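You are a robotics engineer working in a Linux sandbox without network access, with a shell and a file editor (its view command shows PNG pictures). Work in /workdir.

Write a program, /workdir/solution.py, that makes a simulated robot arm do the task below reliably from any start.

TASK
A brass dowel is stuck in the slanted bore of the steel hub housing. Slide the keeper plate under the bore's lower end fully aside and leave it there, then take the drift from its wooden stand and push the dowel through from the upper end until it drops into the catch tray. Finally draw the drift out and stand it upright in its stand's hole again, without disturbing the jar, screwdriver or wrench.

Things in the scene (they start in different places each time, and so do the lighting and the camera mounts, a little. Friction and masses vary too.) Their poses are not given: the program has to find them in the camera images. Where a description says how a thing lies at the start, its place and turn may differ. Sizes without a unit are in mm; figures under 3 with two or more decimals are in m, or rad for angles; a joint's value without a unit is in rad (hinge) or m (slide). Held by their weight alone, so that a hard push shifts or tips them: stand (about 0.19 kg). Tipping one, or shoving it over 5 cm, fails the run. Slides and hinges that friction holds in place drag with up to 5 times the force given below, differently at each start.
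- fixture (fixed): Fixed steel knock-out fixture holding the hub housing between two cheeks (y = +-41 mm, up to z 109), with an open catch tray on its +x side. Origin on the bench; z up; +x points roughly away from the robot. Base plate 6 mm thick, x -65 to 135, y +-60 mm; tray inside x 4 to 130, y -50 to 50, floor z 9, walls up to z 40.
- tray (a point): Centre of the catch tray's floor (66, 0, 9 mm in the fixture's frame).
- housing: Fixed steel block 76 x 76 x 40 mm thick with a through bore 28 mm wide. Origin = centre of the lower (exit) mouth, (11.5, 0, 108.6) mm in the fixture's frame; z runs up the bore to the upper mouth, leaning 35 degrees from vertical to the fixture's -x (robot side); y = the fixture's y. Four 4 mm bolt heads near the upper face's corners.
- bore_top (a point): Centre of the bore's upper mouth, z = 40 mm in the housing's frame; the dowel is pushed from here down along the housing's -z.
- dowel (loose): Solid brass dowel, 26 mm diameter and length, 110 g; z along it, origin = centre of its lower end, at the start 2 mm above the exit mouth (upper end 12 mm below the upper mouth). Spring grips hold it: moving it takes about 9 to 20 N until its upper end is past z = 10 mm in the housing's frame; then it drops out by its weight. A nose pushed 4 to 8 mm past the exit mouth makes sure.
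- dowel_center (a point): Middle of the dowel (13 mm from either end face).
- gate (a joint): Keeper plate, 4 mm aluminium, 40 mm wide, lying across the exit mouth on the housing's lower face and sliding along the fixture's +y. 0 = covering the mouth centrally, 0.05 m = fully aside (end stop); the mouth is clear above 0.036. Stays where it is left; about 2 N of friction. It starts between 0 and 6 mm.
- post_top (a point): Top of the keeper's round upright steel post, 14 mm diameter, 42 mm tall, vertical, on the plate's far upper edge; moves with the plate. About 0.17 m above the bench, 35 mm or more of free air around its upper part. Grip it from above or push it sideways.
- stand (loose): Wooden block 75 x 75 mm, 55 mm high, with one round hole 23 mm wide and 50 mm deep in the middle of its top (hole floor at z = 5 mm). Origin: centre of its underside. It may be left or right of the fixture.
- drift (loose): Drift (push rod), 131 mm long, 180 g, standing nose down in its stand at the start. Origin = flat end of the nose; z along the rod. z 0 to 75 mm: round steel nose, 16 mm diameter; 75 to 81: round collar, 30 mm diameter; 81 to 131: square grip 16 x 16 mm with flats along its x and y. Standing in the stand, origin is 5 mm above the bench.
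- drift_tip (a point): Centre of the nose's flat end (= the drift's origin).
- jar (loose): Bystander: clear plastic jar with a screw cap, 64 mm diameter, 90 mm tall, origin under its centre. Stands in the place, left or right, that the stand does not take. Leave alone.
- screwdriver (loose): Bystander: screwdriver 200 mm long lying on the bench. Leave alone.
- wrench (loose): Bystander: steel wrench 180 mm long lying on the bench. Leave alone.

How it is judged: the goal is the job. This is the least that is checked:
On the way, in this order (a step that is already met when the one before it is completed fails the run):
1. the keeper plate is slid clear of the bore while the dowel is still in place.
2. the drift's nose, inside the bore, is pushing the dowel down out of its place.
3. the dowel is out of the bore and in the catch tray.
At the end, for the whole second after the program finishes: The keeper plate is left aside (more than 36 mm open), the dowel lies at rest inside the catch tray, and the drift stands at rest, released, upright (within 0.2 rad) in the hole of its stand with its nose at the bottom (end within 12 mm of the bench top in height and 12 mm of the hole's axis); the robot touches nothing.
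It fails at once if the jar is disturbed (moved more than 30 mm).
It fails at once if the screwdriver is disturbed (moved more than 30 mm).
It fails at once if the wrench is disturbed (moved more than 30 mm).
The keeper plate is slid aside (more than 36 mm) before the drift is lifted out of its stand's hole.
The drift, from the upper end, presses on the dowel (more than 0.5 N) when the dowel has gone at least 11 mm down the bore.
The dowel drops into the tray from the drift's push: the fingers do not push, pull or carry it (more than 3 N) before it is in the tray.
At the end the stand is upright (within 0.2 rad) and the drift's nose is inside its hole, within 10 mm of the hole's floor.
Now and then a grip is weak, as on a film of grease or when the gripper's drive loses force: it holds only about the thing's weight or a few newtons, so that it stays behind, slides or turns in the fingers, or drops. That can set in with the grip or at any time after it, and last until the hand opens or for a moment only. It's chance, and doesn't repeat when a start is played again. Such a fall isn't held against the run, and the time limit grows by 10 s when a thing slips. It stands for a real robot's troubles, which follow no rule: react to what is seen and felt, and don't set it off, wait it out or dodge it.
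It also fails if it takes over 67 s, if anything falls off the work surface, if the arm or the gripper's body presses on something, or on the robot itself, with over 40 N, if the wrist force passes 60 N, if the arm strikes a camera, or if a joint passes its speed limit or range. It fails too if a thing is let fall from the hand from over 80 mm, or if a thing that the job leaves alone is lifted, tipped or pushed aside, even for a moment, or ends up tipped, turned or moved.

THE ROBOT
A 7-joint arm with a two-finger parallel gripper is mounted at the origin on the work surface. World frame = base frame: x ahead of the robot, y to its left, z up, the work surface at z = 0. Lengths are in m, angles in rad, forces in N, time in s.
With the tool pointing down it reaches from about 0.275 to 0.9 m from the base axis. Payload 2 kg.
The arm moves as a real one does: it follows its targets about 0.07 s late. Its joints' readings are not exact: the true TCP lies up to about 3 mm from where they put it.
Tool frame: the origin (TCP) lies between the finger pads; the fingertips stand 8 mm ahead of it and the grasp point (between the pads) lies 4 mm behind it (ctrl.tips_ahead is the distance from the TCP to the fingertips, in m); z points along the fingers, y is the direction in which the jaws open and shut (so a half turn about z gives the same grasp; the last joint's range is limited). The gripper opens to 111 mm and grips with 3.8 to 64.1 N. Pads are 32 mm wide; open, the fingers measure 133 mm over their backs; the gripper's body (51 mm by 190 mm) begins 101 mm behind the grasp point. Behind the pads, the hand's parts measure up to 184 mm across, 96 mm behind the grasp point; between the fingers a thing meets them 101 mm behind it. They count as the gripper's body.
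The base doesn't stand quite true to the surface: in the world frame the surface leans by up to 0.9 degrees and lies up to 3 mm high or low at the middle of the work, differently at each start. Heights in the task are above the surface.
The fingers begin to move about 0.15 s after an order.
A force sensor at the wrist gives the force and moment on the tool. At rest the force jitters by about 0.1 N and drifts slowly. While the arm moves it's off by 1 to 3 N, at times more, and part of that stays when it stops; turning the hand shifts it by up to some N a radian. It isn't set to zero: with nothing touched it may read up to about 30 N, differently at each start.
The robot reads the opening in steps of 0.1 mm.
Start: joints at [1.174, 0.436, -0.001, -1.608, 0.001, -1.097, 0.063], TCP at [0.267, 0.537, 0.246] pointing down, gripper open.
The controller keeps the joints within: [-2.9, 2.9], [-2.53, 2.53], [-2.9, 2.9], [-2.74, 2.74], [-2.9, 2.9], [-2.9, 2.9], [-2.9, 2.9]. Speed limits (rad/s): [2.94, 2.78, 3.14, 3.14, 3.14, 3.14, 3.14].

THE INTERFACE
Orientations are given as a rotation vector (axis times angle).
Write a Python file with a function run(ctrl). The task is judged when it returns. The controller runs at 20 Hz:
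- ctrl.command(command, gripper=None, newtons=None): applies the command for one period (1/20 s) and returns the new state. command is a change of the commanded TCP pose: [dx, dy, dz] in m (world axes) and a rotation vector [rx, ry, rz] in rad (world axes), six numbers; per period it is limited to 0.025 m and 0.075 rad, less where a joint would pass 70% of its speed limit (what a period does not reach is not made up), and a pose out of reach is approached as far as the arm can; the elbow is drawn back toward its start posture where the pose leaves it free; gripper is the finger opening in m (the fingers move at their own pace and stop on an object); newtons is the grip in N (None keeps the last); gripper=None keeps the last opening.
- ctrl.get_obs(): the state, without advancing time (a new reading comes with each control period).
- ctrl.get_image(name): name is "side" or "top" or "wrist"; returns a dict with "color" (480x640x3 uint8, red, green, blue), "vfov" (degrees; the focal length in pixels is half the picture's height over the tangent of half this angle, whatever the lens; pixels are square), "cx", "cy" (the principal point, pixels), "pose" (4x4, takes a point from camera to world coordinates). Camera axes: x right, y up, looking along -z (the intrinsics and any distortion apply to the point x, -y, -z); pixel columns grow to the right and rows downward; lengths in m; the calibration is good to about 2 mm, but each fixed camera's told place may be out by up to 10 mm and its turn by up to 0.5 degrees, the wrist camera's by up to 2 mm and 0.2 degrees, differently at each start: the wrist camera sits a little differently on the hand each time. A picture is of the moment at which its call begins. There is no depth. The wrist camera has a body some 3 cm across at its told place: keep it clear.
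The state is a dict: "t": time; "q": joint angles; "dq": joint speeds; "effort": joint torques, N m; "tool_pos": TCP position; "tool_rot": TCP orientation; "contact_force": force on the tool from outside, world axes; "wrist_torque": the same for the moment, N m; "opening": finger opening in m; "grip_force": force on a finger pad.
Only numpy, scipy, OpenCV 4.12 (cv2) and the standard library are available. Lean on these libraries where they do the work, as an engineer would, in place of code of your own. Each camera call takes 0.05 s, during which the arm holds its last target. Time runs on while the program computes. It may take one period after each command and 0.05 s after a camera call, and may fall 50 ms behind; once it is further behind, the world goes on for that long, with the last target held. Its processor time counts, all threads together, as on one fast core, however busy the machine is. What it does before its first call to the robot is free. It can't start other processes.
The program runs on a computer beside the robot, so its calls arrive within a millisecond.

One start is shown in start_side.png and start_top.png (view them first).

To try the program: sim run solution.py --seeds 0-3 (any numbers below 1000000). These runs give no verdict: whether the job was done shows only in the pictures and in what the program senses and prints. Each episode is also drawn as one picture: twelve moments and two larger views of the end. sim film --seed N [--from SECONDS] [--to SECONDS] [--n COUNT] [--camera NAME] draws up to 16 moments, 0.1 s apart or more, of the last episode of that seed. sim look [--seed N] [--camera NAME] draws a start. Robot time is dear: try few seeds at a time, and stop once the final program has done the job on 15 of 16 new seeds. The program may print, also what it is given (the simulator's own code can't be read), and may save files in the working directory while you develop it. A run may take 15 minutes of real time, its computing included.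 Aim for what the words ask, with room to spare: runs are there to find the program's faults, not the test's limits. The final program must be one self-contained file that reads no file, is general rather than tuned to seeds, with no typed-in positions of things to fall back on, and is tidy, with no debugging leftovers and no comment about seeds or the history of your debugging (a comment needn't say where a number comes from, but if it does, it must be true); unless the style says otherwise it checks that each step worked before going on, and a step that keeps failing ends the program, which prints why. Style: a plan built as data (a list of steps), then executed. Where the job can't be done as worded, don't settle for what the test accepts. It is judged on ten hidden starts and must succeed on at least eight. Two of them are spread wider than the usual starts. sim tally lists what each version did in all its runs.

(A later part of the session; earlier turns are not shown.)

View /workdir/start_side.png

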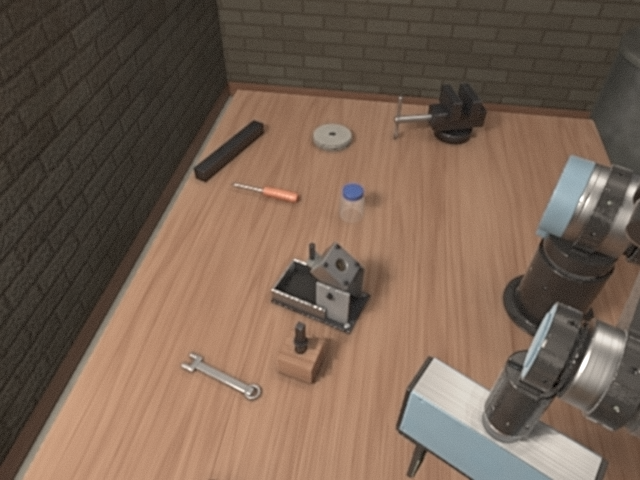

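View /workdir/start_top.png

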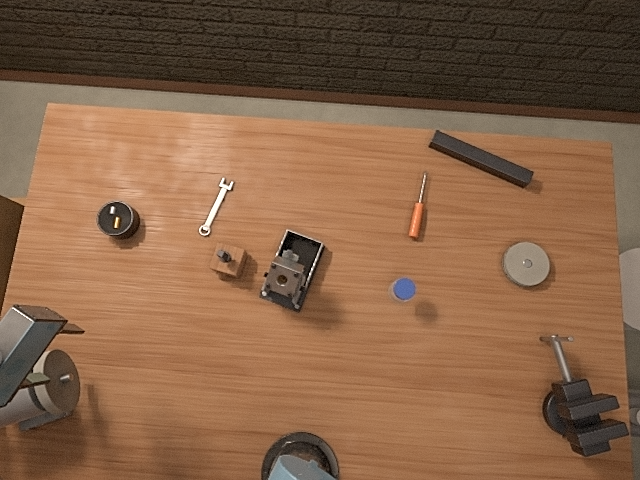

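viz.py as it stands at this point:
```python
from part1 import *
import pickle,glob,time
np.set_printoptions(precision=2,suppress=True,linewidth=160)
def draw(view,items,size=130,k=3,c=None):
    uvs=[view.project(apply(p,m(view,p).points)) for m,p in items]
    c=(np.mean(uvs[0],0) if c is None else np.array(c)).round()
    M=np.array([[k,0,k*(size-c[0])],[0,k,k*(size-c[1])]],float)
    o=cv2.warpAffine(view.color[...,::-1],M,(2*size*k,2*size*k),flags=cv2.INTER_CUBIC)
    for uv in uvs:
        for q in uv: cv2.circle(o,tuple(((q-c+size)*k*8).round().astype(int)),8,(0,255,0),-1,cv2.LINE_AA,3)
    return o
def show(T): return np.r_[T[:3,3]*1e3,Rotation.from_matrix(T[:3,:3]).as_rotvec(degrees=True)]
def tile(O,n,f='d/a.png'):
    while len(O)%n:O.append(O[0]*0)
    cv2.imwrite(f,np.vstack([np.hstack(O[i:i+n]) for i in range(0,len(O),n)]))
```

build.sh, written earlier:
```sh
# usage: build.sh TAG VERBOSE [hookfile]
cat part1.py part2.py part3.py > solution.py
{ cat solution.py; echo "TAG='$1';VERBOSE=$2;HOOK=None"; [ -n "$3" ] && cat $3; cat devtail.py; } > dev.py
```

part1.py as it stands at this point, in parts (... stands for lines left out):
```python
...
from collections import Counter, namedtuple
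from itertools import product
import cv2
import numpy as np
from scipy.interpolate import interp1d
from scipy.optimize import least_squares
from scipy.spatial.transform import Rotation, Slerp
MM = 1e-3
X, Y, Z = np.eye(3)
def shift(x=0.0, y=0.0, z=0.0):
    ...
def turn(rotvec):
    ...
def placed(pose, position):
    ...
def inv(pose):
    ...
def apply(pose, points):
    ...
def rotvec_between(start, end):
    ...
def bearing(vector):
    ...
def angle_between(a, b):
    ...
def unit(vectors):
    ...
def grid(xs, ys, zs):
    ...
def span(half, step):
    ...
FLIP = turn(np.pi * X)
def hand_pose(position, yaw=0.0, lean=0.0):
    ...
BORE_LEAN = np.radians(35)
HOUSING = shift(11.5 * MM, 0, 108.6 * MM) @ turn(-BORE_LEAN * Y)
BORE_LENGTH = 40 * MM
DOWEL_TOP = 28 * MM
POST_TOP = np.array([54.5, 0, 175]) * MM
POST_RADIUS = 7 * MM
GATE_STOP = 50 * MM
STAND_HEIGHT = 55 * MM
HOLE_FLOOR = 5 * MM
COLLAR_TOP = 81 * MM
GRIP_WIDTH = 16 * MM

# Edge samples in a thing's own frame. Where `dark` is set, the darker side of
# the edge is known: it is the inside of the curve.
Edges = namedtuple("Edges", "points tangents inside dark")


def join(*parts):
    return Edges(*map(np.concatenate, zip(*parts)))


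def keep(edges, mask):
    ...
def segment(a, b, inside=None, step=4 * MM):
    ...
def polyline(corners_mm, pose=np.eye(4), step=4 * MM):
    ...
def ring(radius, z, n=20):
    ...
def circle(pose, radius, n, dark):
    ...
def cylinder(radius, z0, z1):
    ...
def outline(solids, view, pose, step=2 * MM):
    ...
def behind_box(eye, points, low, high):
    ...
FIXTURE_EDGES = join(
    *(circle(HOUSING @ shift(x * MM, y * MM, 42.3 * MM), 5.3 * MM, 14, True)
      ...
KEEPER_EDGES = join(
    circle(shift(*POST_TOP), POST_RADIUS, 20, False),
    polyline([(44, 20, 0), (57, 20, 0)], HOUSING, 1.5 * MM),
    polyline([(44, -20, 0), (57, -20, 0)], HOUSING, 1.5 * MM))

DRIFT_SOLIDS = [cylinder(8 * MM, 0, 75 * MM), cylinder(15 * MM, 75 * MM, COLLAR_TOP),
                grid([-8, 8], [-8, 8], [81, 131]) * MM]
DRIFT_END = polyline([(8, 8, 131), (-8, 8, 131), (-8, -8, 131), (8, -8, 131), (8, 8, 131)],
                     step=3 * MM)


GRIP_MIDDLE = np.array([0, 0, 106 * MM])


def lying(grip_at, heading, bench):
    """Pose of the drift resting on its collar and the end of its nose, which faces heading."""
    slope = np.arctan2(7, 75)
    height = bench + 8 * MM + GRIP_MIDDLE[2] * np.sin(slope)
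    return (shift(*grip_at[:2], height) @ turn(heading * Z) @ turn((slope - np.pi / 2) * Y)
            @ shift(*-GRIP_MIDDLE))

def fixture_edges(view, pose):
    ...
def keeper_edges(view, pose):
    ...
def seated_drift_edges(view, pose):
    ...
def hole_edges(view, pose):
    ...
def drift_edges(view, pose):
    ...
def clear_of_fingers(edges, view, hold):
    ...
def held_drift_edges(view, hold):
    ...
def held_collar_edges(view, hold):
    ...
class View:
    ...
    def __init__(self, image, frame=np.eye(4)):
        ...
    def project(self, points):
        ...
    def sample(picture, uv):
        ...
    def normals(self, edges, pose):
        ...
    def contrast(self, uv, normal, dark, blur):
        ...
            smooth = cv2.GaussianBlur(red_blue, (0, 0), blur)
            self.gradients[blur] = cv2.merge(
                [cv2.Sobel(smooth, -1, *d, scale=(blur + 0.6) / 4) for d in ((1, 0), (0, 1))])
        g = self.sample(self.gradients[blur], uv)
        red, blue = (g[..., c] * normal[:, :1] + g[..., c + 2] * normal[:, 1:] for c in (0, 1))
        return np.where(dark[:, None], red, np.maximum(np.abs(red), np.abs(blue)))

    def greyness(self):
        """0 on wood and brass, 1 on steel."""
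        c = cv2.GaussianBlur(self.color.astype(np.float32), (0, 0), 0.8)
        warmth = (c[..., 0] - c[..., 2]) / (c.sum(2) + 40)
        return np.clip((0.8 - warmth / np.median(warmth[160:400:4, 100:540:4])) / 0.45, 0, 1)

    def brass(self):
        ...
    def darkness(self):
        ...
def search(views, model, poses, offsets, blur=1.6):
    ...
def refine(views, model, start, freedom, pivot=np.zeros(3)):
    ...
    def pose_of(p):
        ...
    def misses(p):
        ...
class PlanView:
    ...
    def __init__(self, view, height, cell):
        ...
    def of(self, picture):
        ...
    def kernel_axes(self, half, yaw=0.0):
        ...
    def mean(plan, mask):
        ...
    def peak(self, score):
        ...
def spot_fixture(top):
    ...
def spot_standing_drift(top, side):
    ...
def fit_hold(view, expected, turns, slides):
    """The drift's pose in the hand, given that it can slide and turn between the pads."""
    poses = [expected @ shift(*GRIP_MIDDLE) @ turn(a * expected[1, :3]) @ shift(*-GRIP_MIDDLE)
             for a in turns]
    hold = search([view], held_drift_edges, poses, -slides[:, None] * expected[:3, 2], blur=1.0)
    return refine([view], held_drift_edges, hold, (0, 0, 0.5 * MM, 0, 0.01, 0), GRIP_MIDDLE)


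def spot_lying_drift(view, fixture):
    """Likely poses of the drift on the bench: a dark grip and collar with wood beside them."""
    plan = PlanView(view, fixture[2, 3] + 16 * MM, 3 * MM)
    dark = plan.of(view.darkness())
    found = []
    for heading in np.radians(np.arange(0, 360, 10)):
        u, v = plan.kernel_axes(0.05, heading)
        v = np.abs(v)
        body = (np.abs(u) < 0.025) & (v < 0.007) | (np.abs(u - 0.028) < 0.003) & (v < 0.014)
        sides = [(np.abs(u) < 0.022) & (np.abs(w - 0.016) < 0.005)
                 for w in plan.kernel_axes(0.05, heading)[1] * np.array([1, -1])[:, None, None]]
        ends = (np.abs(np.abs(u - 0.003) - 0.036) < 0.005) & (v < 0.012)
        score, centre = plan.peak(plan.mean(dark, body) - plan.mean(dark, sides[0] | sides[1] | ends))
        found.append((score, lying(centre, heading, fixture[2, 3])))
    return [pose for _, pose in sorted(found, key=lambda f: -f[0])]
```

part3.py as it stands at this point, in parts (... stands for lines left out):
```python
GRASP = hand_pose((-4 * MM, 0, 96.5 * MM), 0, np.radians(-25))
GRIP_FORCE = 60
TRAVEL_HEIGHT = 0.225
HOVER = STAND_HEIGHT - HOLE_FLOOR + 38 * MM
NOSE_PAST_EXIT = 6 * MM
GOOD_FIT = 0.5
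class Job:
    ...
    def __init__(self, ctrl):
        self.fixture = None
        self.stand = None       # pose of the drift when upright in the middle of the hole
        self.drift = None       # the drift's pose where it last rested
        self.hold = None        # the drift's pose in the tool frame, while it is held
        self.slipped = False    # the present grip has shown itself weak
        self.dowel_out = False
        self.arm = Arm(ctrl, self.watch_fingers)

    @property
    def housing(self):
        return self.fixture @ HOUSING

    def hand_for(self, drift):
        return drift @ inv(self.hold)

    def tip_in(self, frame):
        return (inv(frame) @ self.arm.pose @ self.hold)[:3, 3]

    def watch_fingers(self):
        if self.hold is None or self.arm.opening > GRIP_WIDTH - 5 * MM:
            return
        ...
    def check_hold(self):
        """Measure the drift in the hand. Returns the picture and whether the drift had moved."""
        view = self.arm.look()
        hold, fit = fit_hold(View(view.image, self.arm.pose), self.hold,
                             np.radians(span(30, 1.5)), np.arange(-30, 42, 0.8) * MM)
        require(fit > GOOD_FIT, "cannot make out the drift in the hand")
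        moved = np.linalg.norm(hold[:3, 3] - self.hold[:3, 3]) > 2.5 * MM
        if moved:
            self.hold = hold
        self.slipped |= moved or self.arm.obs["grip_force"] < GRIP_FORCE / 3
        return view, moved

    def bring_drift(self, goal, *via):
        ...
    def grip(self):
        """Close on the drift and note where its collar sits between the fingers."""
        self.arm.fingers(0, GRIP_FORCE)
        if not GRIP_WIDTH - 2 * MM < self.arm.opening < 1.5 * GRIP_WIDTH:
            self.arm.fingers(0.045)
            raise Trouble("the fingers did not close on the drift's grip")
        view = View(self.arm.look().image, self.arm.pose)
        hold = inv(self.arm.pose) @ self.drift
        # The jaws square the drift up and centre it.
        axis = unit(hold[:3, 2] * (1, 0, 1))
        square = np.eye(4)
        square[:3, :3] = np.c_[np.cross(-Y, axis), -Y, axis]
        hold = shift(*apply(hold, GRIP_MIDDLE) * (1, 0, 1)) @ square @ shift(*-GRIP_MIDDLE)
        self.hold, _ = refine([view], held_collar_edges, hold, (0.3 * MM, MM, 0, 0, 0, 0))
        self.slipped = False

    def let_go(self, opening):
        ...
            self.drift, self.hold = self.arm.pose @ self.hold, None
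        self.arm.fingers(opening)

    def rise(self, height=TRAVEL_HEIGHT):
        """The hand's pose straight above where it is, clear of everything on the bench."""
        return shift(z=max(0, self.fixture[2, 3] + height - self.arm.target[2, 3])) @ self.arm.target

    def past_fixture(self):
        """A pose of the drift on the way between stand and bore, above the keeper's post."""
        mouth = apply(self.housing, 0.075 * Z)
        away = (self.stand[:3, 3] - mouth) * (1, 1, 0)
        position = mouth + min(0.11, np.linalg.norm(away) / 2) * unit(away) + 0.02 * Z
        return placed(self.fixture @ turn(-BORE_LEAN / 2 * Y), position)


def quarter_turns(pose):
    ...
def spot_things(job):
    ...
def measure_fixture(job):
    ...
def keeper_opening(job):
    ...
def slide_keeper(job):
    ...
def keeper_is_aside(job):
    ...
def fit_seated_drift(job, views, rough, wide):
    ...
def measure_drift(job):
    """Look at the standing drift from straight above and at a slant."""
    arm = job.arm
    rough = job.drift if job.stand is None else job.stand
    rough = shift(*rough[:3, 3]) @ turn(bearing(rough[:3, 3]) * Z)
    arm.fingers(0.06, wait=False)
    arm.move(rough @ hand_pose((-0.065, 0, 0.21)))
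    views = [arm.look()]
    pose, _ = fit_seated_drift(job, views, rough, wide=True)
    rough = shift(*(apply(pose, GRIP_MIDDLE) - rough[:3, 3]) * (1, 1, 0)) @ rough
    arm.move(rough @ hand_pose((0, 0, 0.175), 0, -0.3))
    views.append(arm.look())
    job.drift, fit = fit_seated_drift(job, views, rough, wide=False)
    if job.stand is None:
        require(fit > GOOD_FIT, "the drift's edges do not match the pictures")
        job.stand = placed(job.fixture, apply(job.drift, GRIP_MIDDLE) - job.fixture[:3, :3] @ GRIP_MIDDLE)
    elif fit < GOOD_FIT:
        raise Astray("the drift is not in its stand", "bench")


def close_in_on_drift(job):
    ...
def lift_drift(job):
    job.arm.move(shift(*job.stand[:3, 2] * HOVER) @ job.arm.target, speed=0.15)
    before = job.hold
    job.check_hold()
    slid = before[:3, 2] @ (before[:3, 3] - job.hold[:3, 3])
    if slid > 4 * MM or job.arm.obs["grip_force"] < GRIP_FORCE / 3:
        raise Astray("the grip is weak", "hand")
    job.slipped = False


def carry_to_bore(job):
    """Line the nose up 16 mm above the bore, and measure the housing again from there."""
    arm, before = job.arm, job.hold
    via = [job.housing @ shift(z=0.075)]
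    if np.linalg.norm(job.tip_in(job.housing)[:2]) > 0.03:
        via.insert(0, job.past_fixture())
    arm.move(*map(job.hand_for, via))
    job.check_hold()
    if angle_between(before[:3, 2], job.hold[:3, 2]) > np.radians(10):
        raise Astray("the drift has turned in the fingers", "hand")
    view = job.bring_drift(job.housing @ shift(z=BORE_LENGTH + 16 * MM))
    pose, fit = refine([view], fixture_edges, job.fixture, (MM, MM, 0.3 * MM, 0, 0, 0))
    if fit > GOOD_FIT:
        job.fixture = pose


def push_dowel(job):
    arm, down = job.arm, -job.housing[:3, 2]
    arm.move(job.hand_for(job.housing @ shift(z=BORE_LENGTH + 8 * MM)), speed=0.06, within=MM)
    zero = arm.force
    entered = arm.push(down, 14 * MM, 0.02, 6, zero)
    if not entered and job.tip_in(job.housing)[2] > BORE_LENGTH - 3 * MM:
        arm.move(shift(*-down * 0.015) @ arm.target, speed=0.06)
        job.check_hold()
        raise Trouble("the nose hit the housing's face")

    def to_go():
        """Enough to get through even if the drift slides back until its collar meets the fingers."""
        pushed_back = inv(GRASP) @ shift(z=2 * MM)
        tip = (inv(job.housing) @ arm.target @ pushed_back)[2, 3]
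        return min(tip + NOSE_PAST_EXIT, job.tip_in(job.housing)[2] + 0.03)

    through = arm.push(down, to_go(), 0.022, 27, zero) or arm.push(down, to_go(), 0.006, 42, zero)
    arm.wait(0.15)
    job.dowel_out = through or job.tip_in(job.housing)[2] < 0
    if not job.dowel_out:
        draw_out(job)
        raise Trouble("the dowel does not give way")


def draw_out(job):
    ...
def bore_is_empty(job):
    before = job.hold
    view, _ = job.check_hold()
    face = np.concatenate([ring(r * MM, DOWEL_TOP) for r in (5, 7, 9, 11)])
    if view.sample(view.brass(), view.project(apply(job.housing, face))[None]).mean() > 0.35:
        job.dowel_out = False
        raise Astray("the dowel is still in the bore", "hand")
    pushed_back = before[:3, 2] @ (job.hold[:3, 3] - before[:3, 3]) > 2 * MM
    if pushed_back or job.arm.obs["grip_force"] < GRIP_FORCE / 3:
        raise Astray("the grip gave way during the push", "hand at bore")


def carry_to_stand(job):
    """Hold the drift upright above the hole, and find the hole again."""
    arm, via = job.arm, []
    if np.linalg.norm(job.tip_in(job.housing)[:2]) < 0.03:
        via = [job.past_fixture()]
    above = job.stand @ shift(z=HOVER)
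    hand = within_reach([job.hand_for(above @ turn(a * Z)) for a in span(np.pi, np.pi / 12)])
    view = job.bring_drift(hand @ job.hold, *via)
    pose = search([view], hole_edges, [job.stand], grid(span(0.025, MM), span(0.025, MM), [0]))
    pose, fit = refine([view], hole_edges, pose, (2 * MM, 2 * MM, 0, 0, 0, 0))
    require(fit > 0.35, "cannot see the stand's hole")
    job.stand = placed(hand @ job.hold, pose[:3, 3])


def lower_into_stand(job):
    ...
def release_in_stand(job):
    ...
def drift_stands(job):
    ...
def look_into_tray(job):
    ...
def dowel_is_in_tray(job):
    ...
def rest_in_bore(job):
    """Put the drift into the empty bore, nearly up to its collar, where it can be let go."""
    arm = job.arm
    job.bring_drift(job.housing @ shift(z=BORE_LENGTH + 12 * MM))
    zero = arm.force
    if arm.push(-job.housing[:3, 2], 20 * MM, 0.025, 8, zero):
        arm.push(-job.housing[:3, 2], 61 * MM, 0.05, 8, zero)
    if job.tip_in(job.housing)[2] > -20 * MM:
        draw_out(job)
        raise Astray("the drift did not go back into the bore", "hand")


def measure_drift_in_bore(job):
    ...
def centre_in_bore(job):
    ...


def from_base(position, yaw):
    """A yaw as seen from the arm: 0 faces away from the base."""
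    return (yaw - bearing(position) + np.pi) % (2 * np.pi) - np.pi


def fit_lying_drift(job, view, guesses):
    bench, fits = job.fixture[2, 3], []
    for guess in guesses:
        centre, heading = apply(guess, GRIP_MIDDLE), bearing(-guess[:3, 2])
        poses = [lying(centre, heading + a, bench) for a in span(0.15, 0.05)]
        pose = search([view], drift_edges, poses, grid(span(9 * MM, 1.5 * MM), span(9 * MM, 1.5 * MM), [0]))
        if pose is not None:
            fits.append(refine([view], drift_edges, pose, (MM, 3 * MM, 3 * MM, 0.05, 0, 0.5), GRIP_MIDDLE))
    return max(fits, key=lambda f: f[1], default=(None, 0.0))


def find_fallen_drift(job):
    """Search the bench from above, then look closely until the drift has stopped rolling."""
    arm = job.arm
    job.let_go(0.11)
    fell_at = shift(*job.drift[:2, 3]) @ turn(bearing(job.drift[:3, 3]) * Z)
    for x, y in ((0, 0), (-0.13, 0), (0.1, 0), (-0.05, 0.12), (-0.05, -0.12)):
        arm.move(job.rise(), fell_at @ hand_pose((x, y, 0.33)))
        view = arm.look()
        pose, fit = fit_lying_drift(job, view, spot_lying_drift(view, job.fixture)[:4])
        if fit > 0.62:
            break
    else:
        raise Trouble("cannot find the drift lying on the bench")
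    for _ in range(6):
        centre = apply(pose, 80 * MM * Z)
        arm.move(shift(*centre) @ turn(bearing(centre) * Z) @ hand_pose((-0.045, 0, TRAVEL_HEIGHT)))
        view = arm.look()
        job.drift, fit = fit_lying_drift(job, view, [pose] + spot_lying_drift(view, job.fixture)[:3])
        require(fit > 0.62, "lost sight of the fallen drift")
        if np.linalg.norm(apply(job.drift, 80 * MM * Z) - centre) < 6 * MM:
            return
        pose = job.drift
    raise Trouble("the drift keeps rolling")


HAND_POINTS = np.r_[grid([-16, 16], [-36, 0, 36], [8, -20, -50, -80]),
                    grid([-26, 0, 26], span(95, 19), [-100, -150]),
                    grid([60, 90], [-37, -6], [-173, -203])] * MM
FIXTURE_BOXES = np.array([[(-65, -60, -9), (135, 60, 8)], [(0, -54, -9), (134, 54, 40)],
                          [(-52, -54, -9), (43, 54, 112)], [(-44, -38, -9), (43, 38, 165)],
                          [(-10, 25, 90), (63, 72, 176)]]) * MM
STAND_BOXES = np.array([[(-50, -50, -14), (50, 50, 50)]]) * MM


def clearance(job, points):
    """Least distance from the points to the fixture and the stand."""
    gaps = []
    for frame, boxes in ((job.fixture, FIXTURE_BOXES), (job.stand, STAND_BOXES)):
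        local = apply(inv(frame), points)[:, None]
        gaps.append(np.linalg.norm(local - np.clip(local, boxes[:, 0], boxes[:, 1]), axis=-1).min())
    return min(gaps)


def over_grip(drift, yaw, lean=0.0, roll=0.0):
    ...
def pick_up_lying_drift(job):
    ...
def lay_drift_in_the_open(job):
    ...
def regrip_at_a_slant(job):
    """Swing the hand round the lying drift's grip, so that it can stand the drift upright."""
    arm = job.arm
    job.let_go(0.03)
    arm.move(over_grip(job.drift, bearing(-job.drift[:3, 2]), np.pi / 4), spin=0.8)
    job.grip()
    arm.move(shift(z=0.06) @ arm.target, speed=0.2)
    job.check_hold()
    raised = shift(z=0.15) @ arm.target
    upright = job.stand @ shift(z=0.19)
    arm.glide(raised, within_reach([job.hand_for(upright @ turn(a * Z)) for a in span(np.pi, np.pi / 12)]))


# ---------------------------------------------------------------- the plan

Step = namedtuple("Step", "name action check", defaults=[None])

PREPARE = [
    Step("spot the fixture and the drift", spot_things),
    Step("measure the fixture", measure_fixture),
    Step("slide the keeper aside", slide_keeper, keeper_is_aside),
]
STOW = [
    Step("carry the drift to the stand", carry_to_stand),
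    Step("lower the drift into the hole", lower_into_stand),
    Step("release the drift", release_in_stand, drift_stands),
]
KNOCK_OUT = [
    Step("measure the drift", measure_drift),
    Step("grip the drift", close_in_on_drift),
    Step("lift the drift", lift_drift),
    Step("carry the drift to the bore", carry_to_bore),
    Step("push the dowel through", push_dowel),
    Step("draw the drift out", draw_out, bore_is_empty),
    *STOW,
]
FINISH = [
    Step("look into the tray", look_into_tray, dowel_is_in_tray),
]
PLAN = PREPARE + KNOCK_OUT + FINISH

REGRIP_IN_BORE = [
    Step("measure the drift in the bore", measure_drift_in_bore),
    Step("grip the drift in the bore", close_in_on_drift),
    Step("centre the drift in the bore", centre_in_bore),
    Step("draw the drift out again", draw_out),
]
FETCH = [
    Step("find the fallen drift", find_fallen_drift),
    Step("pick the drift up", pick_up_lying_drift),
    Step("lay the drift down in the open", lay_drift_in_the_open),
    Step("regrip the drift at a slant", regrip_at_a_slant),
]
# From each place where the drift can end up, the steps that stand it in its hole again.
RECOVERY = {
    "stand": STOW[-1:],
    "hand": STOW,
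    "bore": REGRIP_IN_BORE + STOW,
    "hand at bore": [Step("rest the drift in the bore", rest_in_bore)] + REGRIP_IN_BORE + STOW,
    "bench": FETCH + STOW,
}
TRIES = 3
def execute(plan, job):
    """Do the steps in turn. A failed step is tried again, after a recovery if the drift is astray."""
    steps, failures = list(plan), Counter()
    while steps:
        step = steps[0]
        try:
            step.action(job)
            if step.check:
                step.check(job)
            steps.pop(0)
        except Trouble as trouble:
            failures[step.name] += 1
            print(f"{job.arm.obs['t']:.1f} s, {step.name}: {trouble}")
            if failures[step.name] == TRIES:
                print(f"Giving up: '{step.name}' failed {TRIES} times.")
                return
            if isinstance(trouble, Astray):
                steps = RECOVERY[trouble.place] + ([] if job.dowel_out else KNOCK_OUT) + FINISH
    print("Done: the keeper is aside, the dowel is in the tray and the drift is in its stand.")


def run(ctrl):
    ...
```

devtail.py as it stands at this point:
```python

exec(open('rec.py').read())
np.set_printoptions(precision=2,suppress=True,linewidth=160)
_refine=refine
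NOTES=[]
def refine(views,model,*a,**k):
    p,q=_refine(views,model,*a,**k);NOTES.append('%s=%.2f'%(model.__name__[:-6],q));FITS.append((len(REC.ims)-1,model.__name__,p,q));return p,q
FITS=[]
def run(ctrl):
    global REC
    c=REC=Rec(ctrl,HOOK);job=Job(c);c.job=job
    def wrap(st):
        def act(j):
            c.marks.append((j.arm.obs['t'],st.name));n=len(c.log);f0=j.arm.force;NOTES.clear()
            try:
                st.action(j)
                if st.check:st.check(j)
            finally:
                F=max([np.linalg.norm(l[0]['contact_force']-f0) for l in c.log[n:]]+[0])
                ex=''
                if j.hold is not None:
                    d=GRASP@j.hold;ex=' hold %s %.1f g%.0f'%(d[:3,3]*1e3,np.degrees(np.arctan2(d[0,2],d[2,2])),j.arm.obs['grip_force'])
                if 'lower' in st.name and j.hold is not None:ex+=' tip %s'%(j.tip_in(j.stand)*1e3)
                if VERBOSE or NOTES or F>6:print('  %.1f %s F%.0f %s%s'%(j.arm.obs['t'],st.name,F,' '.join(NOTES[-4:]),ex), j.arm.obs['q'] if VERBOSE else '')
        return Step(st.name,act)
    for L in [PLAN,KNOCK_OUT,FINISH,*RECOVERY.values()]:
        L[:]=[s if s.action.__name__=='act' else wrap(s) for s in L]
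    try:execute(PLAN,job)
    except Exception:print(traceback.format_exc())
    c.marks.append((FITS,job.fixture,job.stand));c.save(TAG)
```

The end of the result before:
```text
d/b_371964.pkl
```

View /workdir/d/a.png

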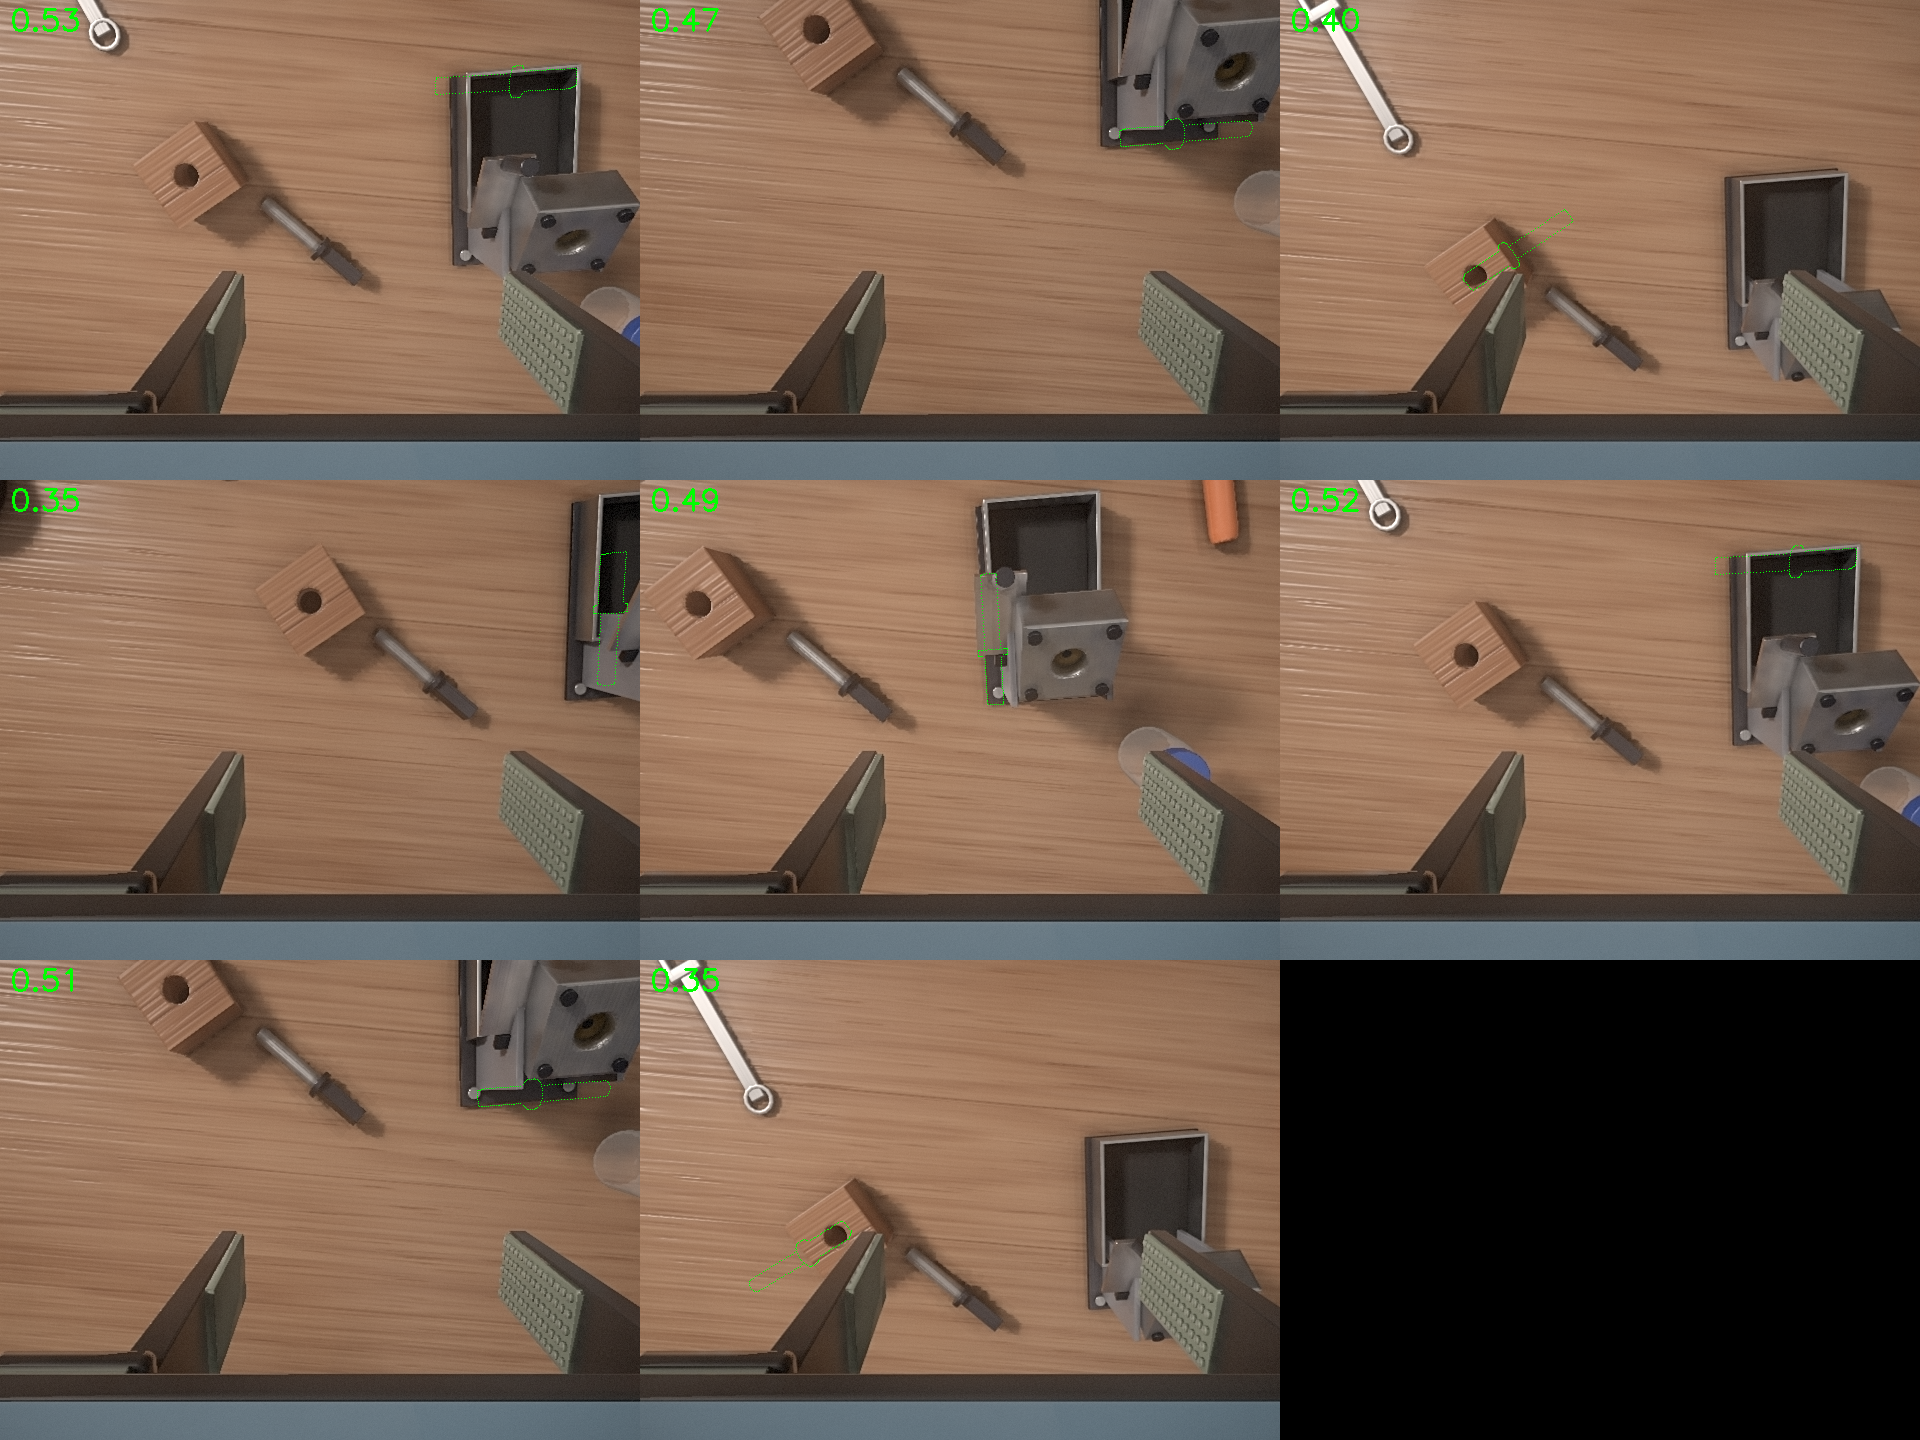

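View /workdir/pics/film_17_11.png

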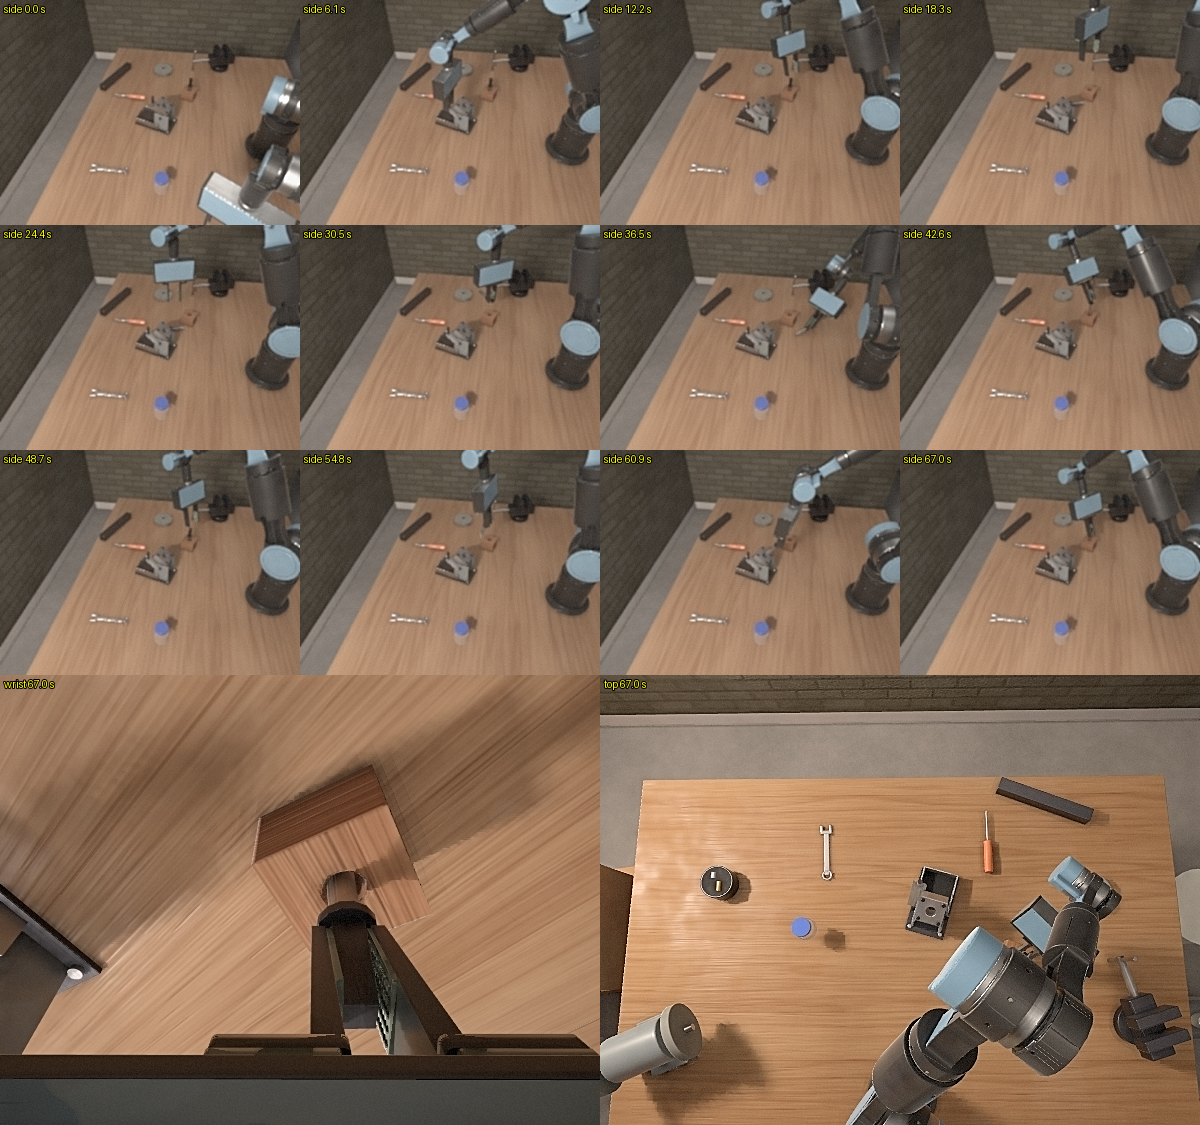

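```bash
cd /workdir; python3 - <<'E'
s=open('part1.py').read()
a=s.index("def spot_lying_drift")
s=s[:a]+'''def spot_lying_drift(view, fixture):
    """Likely poses of the drift on the bench: a grey rod of its size with a dark grip."""
    metal = view.greyness(1.0, 0.6)
    for low, high in FIXTURE_BOXES:
        corners = view.project(apply(fixture, grid(*np.c_[low, high])))
        cv2.fillConvexPoly(metal, cv2.convexHull(np.int32(corners)), 0.2)
    plan = PlanView(view, fixture[2, 3] + 14 * MM, 4 * MM)
    metal, dark_metal = plan.of(metal), plan.of(metal * view.darkness())
    found = []
    for heading in np.radians(np.arange(0, 360, 10)):
        u, v = plan.kernel_axes(0.085, heading)
        rod = (np.abs(u) < 0.065) & (np.abs(v) < 0.007)
        around = (np.abs(u) < 0.082) & (np.abs(v) < 0.024) & ((np.abs(u) > 0.07) | (np.abs(v) > 0.013))
        score, centre = plan.peak(plan.mean(metal, rod) - 1.5 * plan.mean(metal, around)
                                  + 0.3 * plan.mean(dark_metal, rod & (u < -0.01)))
        grip_at = apply(shift(*centre) @ turn(heading * Z), -0.04 * X)
        found.append((score, lying(grip_at, heading, fixture[2, 3])))
    found.sort(key=lambda f: -f[0])
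    poses = []
    for _, pose in found:
        if all(np.linalg.norm(pose[:3, 3] - other[:3, 3]) > 0.04 for other in poses):
            poses.append(pose)
    return poses[:3]
'''
s=s.replace('def greyness(self):\n        """0 on wood and brass, 1 on steel."""','def greyness(self, start=0.8, width=0.45):\n        """0 on wood, 1 on steel, by how far the warmth of the colour falls below the bench\'s."""')
s=s.replace("np.clip((0.8 - warmth / np.median(warmth[160:400:4, 100:540:4])) / 0.45, 0, 1)","np.clip((start - warmth / np.median(warmth[160:400:4, 100:540:4])) / width, 0, 1)")
t=open('part3.py').read()
a=t.index("FIXTURE_BOXES = ");b=t.index("\n\ndef clearance")
boxes=t[a:b];t=t[:a]+t[b:]
s=s.replace("GRIP_WIDTH = 16 * MM\n","GRIP_WIDTH = 16 * MM\nGRIP_MIDDLE = 106 * MM * Z\n\n# Boxes (low corner, high corner) that enclose the fixture with its keeper aside, and the stand.\n"+boxes)
s=s.replace("GRIP_MIDDLE = np.array([0, 0, 106 * MM])\n\n\n","")
open('part1.py','w').write(s)

t=t.replace('''        self.hold, _ = refine([view], held_collar_edges, hold, (0.3 * MM, MM, 0, 0, 0, 0))
        self.slipped = False
''','''        seen, fit = refine([view], held_collar_edges, hold, (0.3 * MM, MM, 0, 0, 0, 0))
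        self.hold = seen if fit > GOOD_FIT else hold
''')
t=t.replace("        self.slipped = False    # the present grip has shown itself weak\n","").replace('''        self.slipped |= moved or self.arm.obs["grip_force"] < GRIP_FORCE / 3\n''','').replace("    job.slipped = False\n","")
t=t.replace('''job.arm.obs["grip_force"] < GRIP_FORCE / 3''','job.grip_is_slack')
t=t.replace('''    def hand_for(self''','''    @property
    def grip_is_slack(self):
        return self.arm.obs["grip_force"] < GRIP_FORCE / 3

    def hand_for(self''')
t=t.replace('''    def past_fixture(self):
        """A pose of the drift on the way between stand and bore, above the keeper's post."""''','''    def past_fixture(self, far_end):
        """A pose of the drift on the way between the bore and far_end, above the keeper's post."""''').replace("away = (self.stand[:3, 3] - mouth)","away = (far_end[:3, 3] - mouth)")
t=t.replace("via.insert(0, job.past_fixture())","via.insert(0, job.past_fixture(arm.target @ job.hold))").replace("via = [job.past_fixture()]","via = [job.past_fixture(job.stand)]")
a=t.index("    def to_go():");b=t.index("    arm.wait(0.15)\n    job.dowel_out")
t=t[:a]+'''    # Go far enough even if the drift slides back until its collar meets the fingertips.
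    fingertips = apply(inv(job.hold), grid([-16, 16], [0], [8]) * MM)
    play = fingertips[:, 2].min() - COLLAR_TOP
    end = -NOSE_PAST_EXIT - np.clip(play - 5 * MM, 0, 18 * MM)
    through = any(arm.push(down, job.tip_in(job.housing)[2] - end, speed, limit, zero)
                  for speed, limit in ((0.022, 27), (0.006, 42)))
'''+t[b:]
t=t.replace("spot_lying_drift(view, job.fixture)[:4]","spot_lying_drift(view, job.fixture)").replace("[pose] + spot_lying_drift(view, job.fixture)[:3]","[pose] + spot_lying_drift(view, job.fixture)")
t=t.replace('''    raised = shift(z=0.15) @ arm.target
    upright = job.stand @ shift(z=0.19)
    arm.glide(raised, within_reach([job.hand_for(upright @ turn(a * Z)) for a in span(np.pi, np.pi / 12)]))
''','''    upright = placed(job.stand, arm.target[:3, 3] + 0.11 * Z)
    arm.glide(shift(z=0.11) @ arm.target, job.hand_for_upright(upright), spin=1.3)
''')
t=t.replace('''    above = job.stand @ shift(z=HOVER)
    hand = within_reach([job.hand_for(above @ turn(a * Z)) for a in span(np.pi, np.pi / 12)])
    view = job.bring_drift(hand @ job.hold, *via)
''','''    above = job.hand_for_upright(job.stand @ shift(z=HOVER)) @ job.hold
    view = job.bring_drift(above, *via)
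''').replace("placed(hand @ job.hold, pose[:3, 3])","placed(above, pose[:3, 3])")
t=t.replace('''    def tip_in(self''','''    def hand_for_upright(self, drift):
        """As hand_for, with the drift turned about its axis to suit the arm."""
        return within_reach([self.hand_for(drift @ turn(a * Z)) for a in span(np.pi, np.pi / 12)])

    def tip_in(self''')
a=t.index("STOW = [");b=t.index("FINISH = [")
t=t[:a]+'''TAKE = [
    Step("measure the drift", measure_drift),
    Step("grip the drift", close_in_on_drift),
    Step("lift the drift", lift_drift),
]
DRIVE = [
    Step("carry the drift to the bore", carry_to_bore),
    Step("push the dowel through", push_dowel),
    Step("draw the drift out", draw_out, bore_is_empty),
]
RELEASE = [
    Step("release the drift", release_in_stand, drift_stands),
]
STOW = [
    Step("carry the drift to the stand", carry_to_stand),
    Step("lower the drift into the hole", lower_into_stand),
    *RELEASE,
]
'''+t[b:]
t=t.replace("PLAN = PREPARE + KNOCK_OUT + FINISH","PLAN = PREPARE + TAKE + DRIVE + STOW + FINISH")
a=t.index("# From each place");b=t.index("TRIES = 3")
t=t[:a]+'''BACK_INTO_BORE = [
    Step("rest the drift in the bore", rest_in_bore),
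]
# What is left to do before FINISH, by where the drift is and whether the dowel is out.
RECOVERY = {
    ("stand", False): RELEASE + TAKE + DRIVE + STOW,
    ("hand", False): STOW + TAKE + DRIVE + STOW,
    ("bench", False): FETCH + DRIVE + STOW,
    ("stand", True): RELEASE,
    ("hand", True): STOW,
    ("bench", True): FETCH + STOW,
    ("bore", True): REGRIP_IN_BORE + STOW,
    ("hand at bore", True): BACK_INTO_BORE + REGRIP_IN_BORE + STOW,
}
'''+t[b:]
t=t.replace("RECOVERY[trouble.place] + ([] if job.dowel_out else KNOCK_OUT) + FINISH","RECOVERY[trouble.place, job.dowel_out] + FINISH")
t=t.replace("job.dowel_out = through or job.tip_in(job.housing)[2] < 0","job.dowel_out = bool(through or job.tip_in(job.housing)[2] < 0)")
a=t.index("def fit_lying_drift");b=t.index("def find_fallen")
t=t[:a]+'''def fit_lying_drift(view, guesses, bench):
    """The guess that best fits the picture once refined, or None."""
    best, best_fit = None, 0.55
    for guess in guesses:
        centre, heading = apply(guess, GRIP_MIDDLE), bearing(-guess[:3, 2])
        poses = [lying(centre, heading + a, bench) for a in span(0.14, 0.07)]
        steps = span(12 * MM, 1.5 * MM)
        pose = search([view], drift_edges, poses, grid(steps, steps, [0]))
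        pose, fit = refine([view], drift_edges, pose, (0.3 * MM, 3 * MM, 3 * MM, 0.05, 0, 0.2),
                           GRIP_MIDDLE)
        if fit > best_fit:
            best, best_fit = pose, fit
    return best


'''+t[b:]
a=t.index("        pose, fit = fit_lying_drift(job, view, spot");b=t.index("HAND_POINTS =")
t=t[:a]+'''        pose = fit_lying_drift(view, spot_lying_drift(view, job.fixture), bench)
        if pose is not None:
            break
    else:
        raise Trouble("cannot find the drift lying on the bench")
    for _ in range(6):
        centre = apply(pose, COLLAR_TOP * Z)
        arm.move(shift(*centre) @ turn(bearing(centre) * Z) @ hand_pose((-0.03, 0, TRAVEL_HEIGHT)))
        view = arm.look()
        pose = fit_lying_drift(view, spot_lying_drift(view, job.fixture), bench)
        require(pose is not None, "lost sight of the fallen drift")
        if np.linalg.norm(apply(pose, COLLAR_TOP * Z) - centre) < 6 * MM:
            job.drift = pose
            return
    raise Trouble("the drift keeps rolling")


'''+t[b:]
t=t.replace('''    arm = job.arm
    job.let_go(0.11)''','''    arm, bench = job.arm, job.fixture[2, 3]
    job.let_go(0.11)''')
open('part3.py','w').write(t)
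E
sed -i 's/\[PLAN,KNOCK_OUT,FINISH/[PLAN,FINISH/' devtail.py; sh build.sh b 1 hook.py
cat > t5.py <<'E'
from viz import *
import sys,solution as S
O=[]
_r=S.refine
def r(*a,**k):p,q=_r(*a,**k);print('%.2f'%q,end=' ');return p,q
S.refine=r
for f in sys.argv[1:]:
  D=pickle.load(open(f,'rb'));F=D['marks'][-1][1];n=0
  for k,im in enumerate(D['ims']):
    if im['mark'].startswith('find') and n<6:
        n+=1;v=S.View(im);t=time.time();g=S.spot_lying_drift(v,F);t1=time.time();p=S.fit_lying_drift(v,g,F[2,3]);print(round(t1-t,2),round(time.time()-t1,2),None if p is None else apply(p,GRIP_MIDDLE)*1e3)
        p=g[0] if p is None else p
        O.append(draw(v,[(drift_edges,p)],100,2))
tile(O,6)
E
python3 t5.py d/b_*
```

View /workdir/d/a.png

```text
0.74 0.55 0.65 0.41 0.22 [450.96  42.73  19.37]
0.68 0.44 0.24 0.41 0.19 [448.43  45.81  19.13]
0.59 0.64 0.18 0.4 0.21 [494.09 106.5   19.59]
0.63 0.39 0.69 0.38 0.19 [194.65 432.09  19.  ]
0.63 0.61 0.10 0.4 0.2 [450.39  42.69  19.29]
0.67 0.54 0.67 0.39 0.19 [257.22 305.87  19.25]
```

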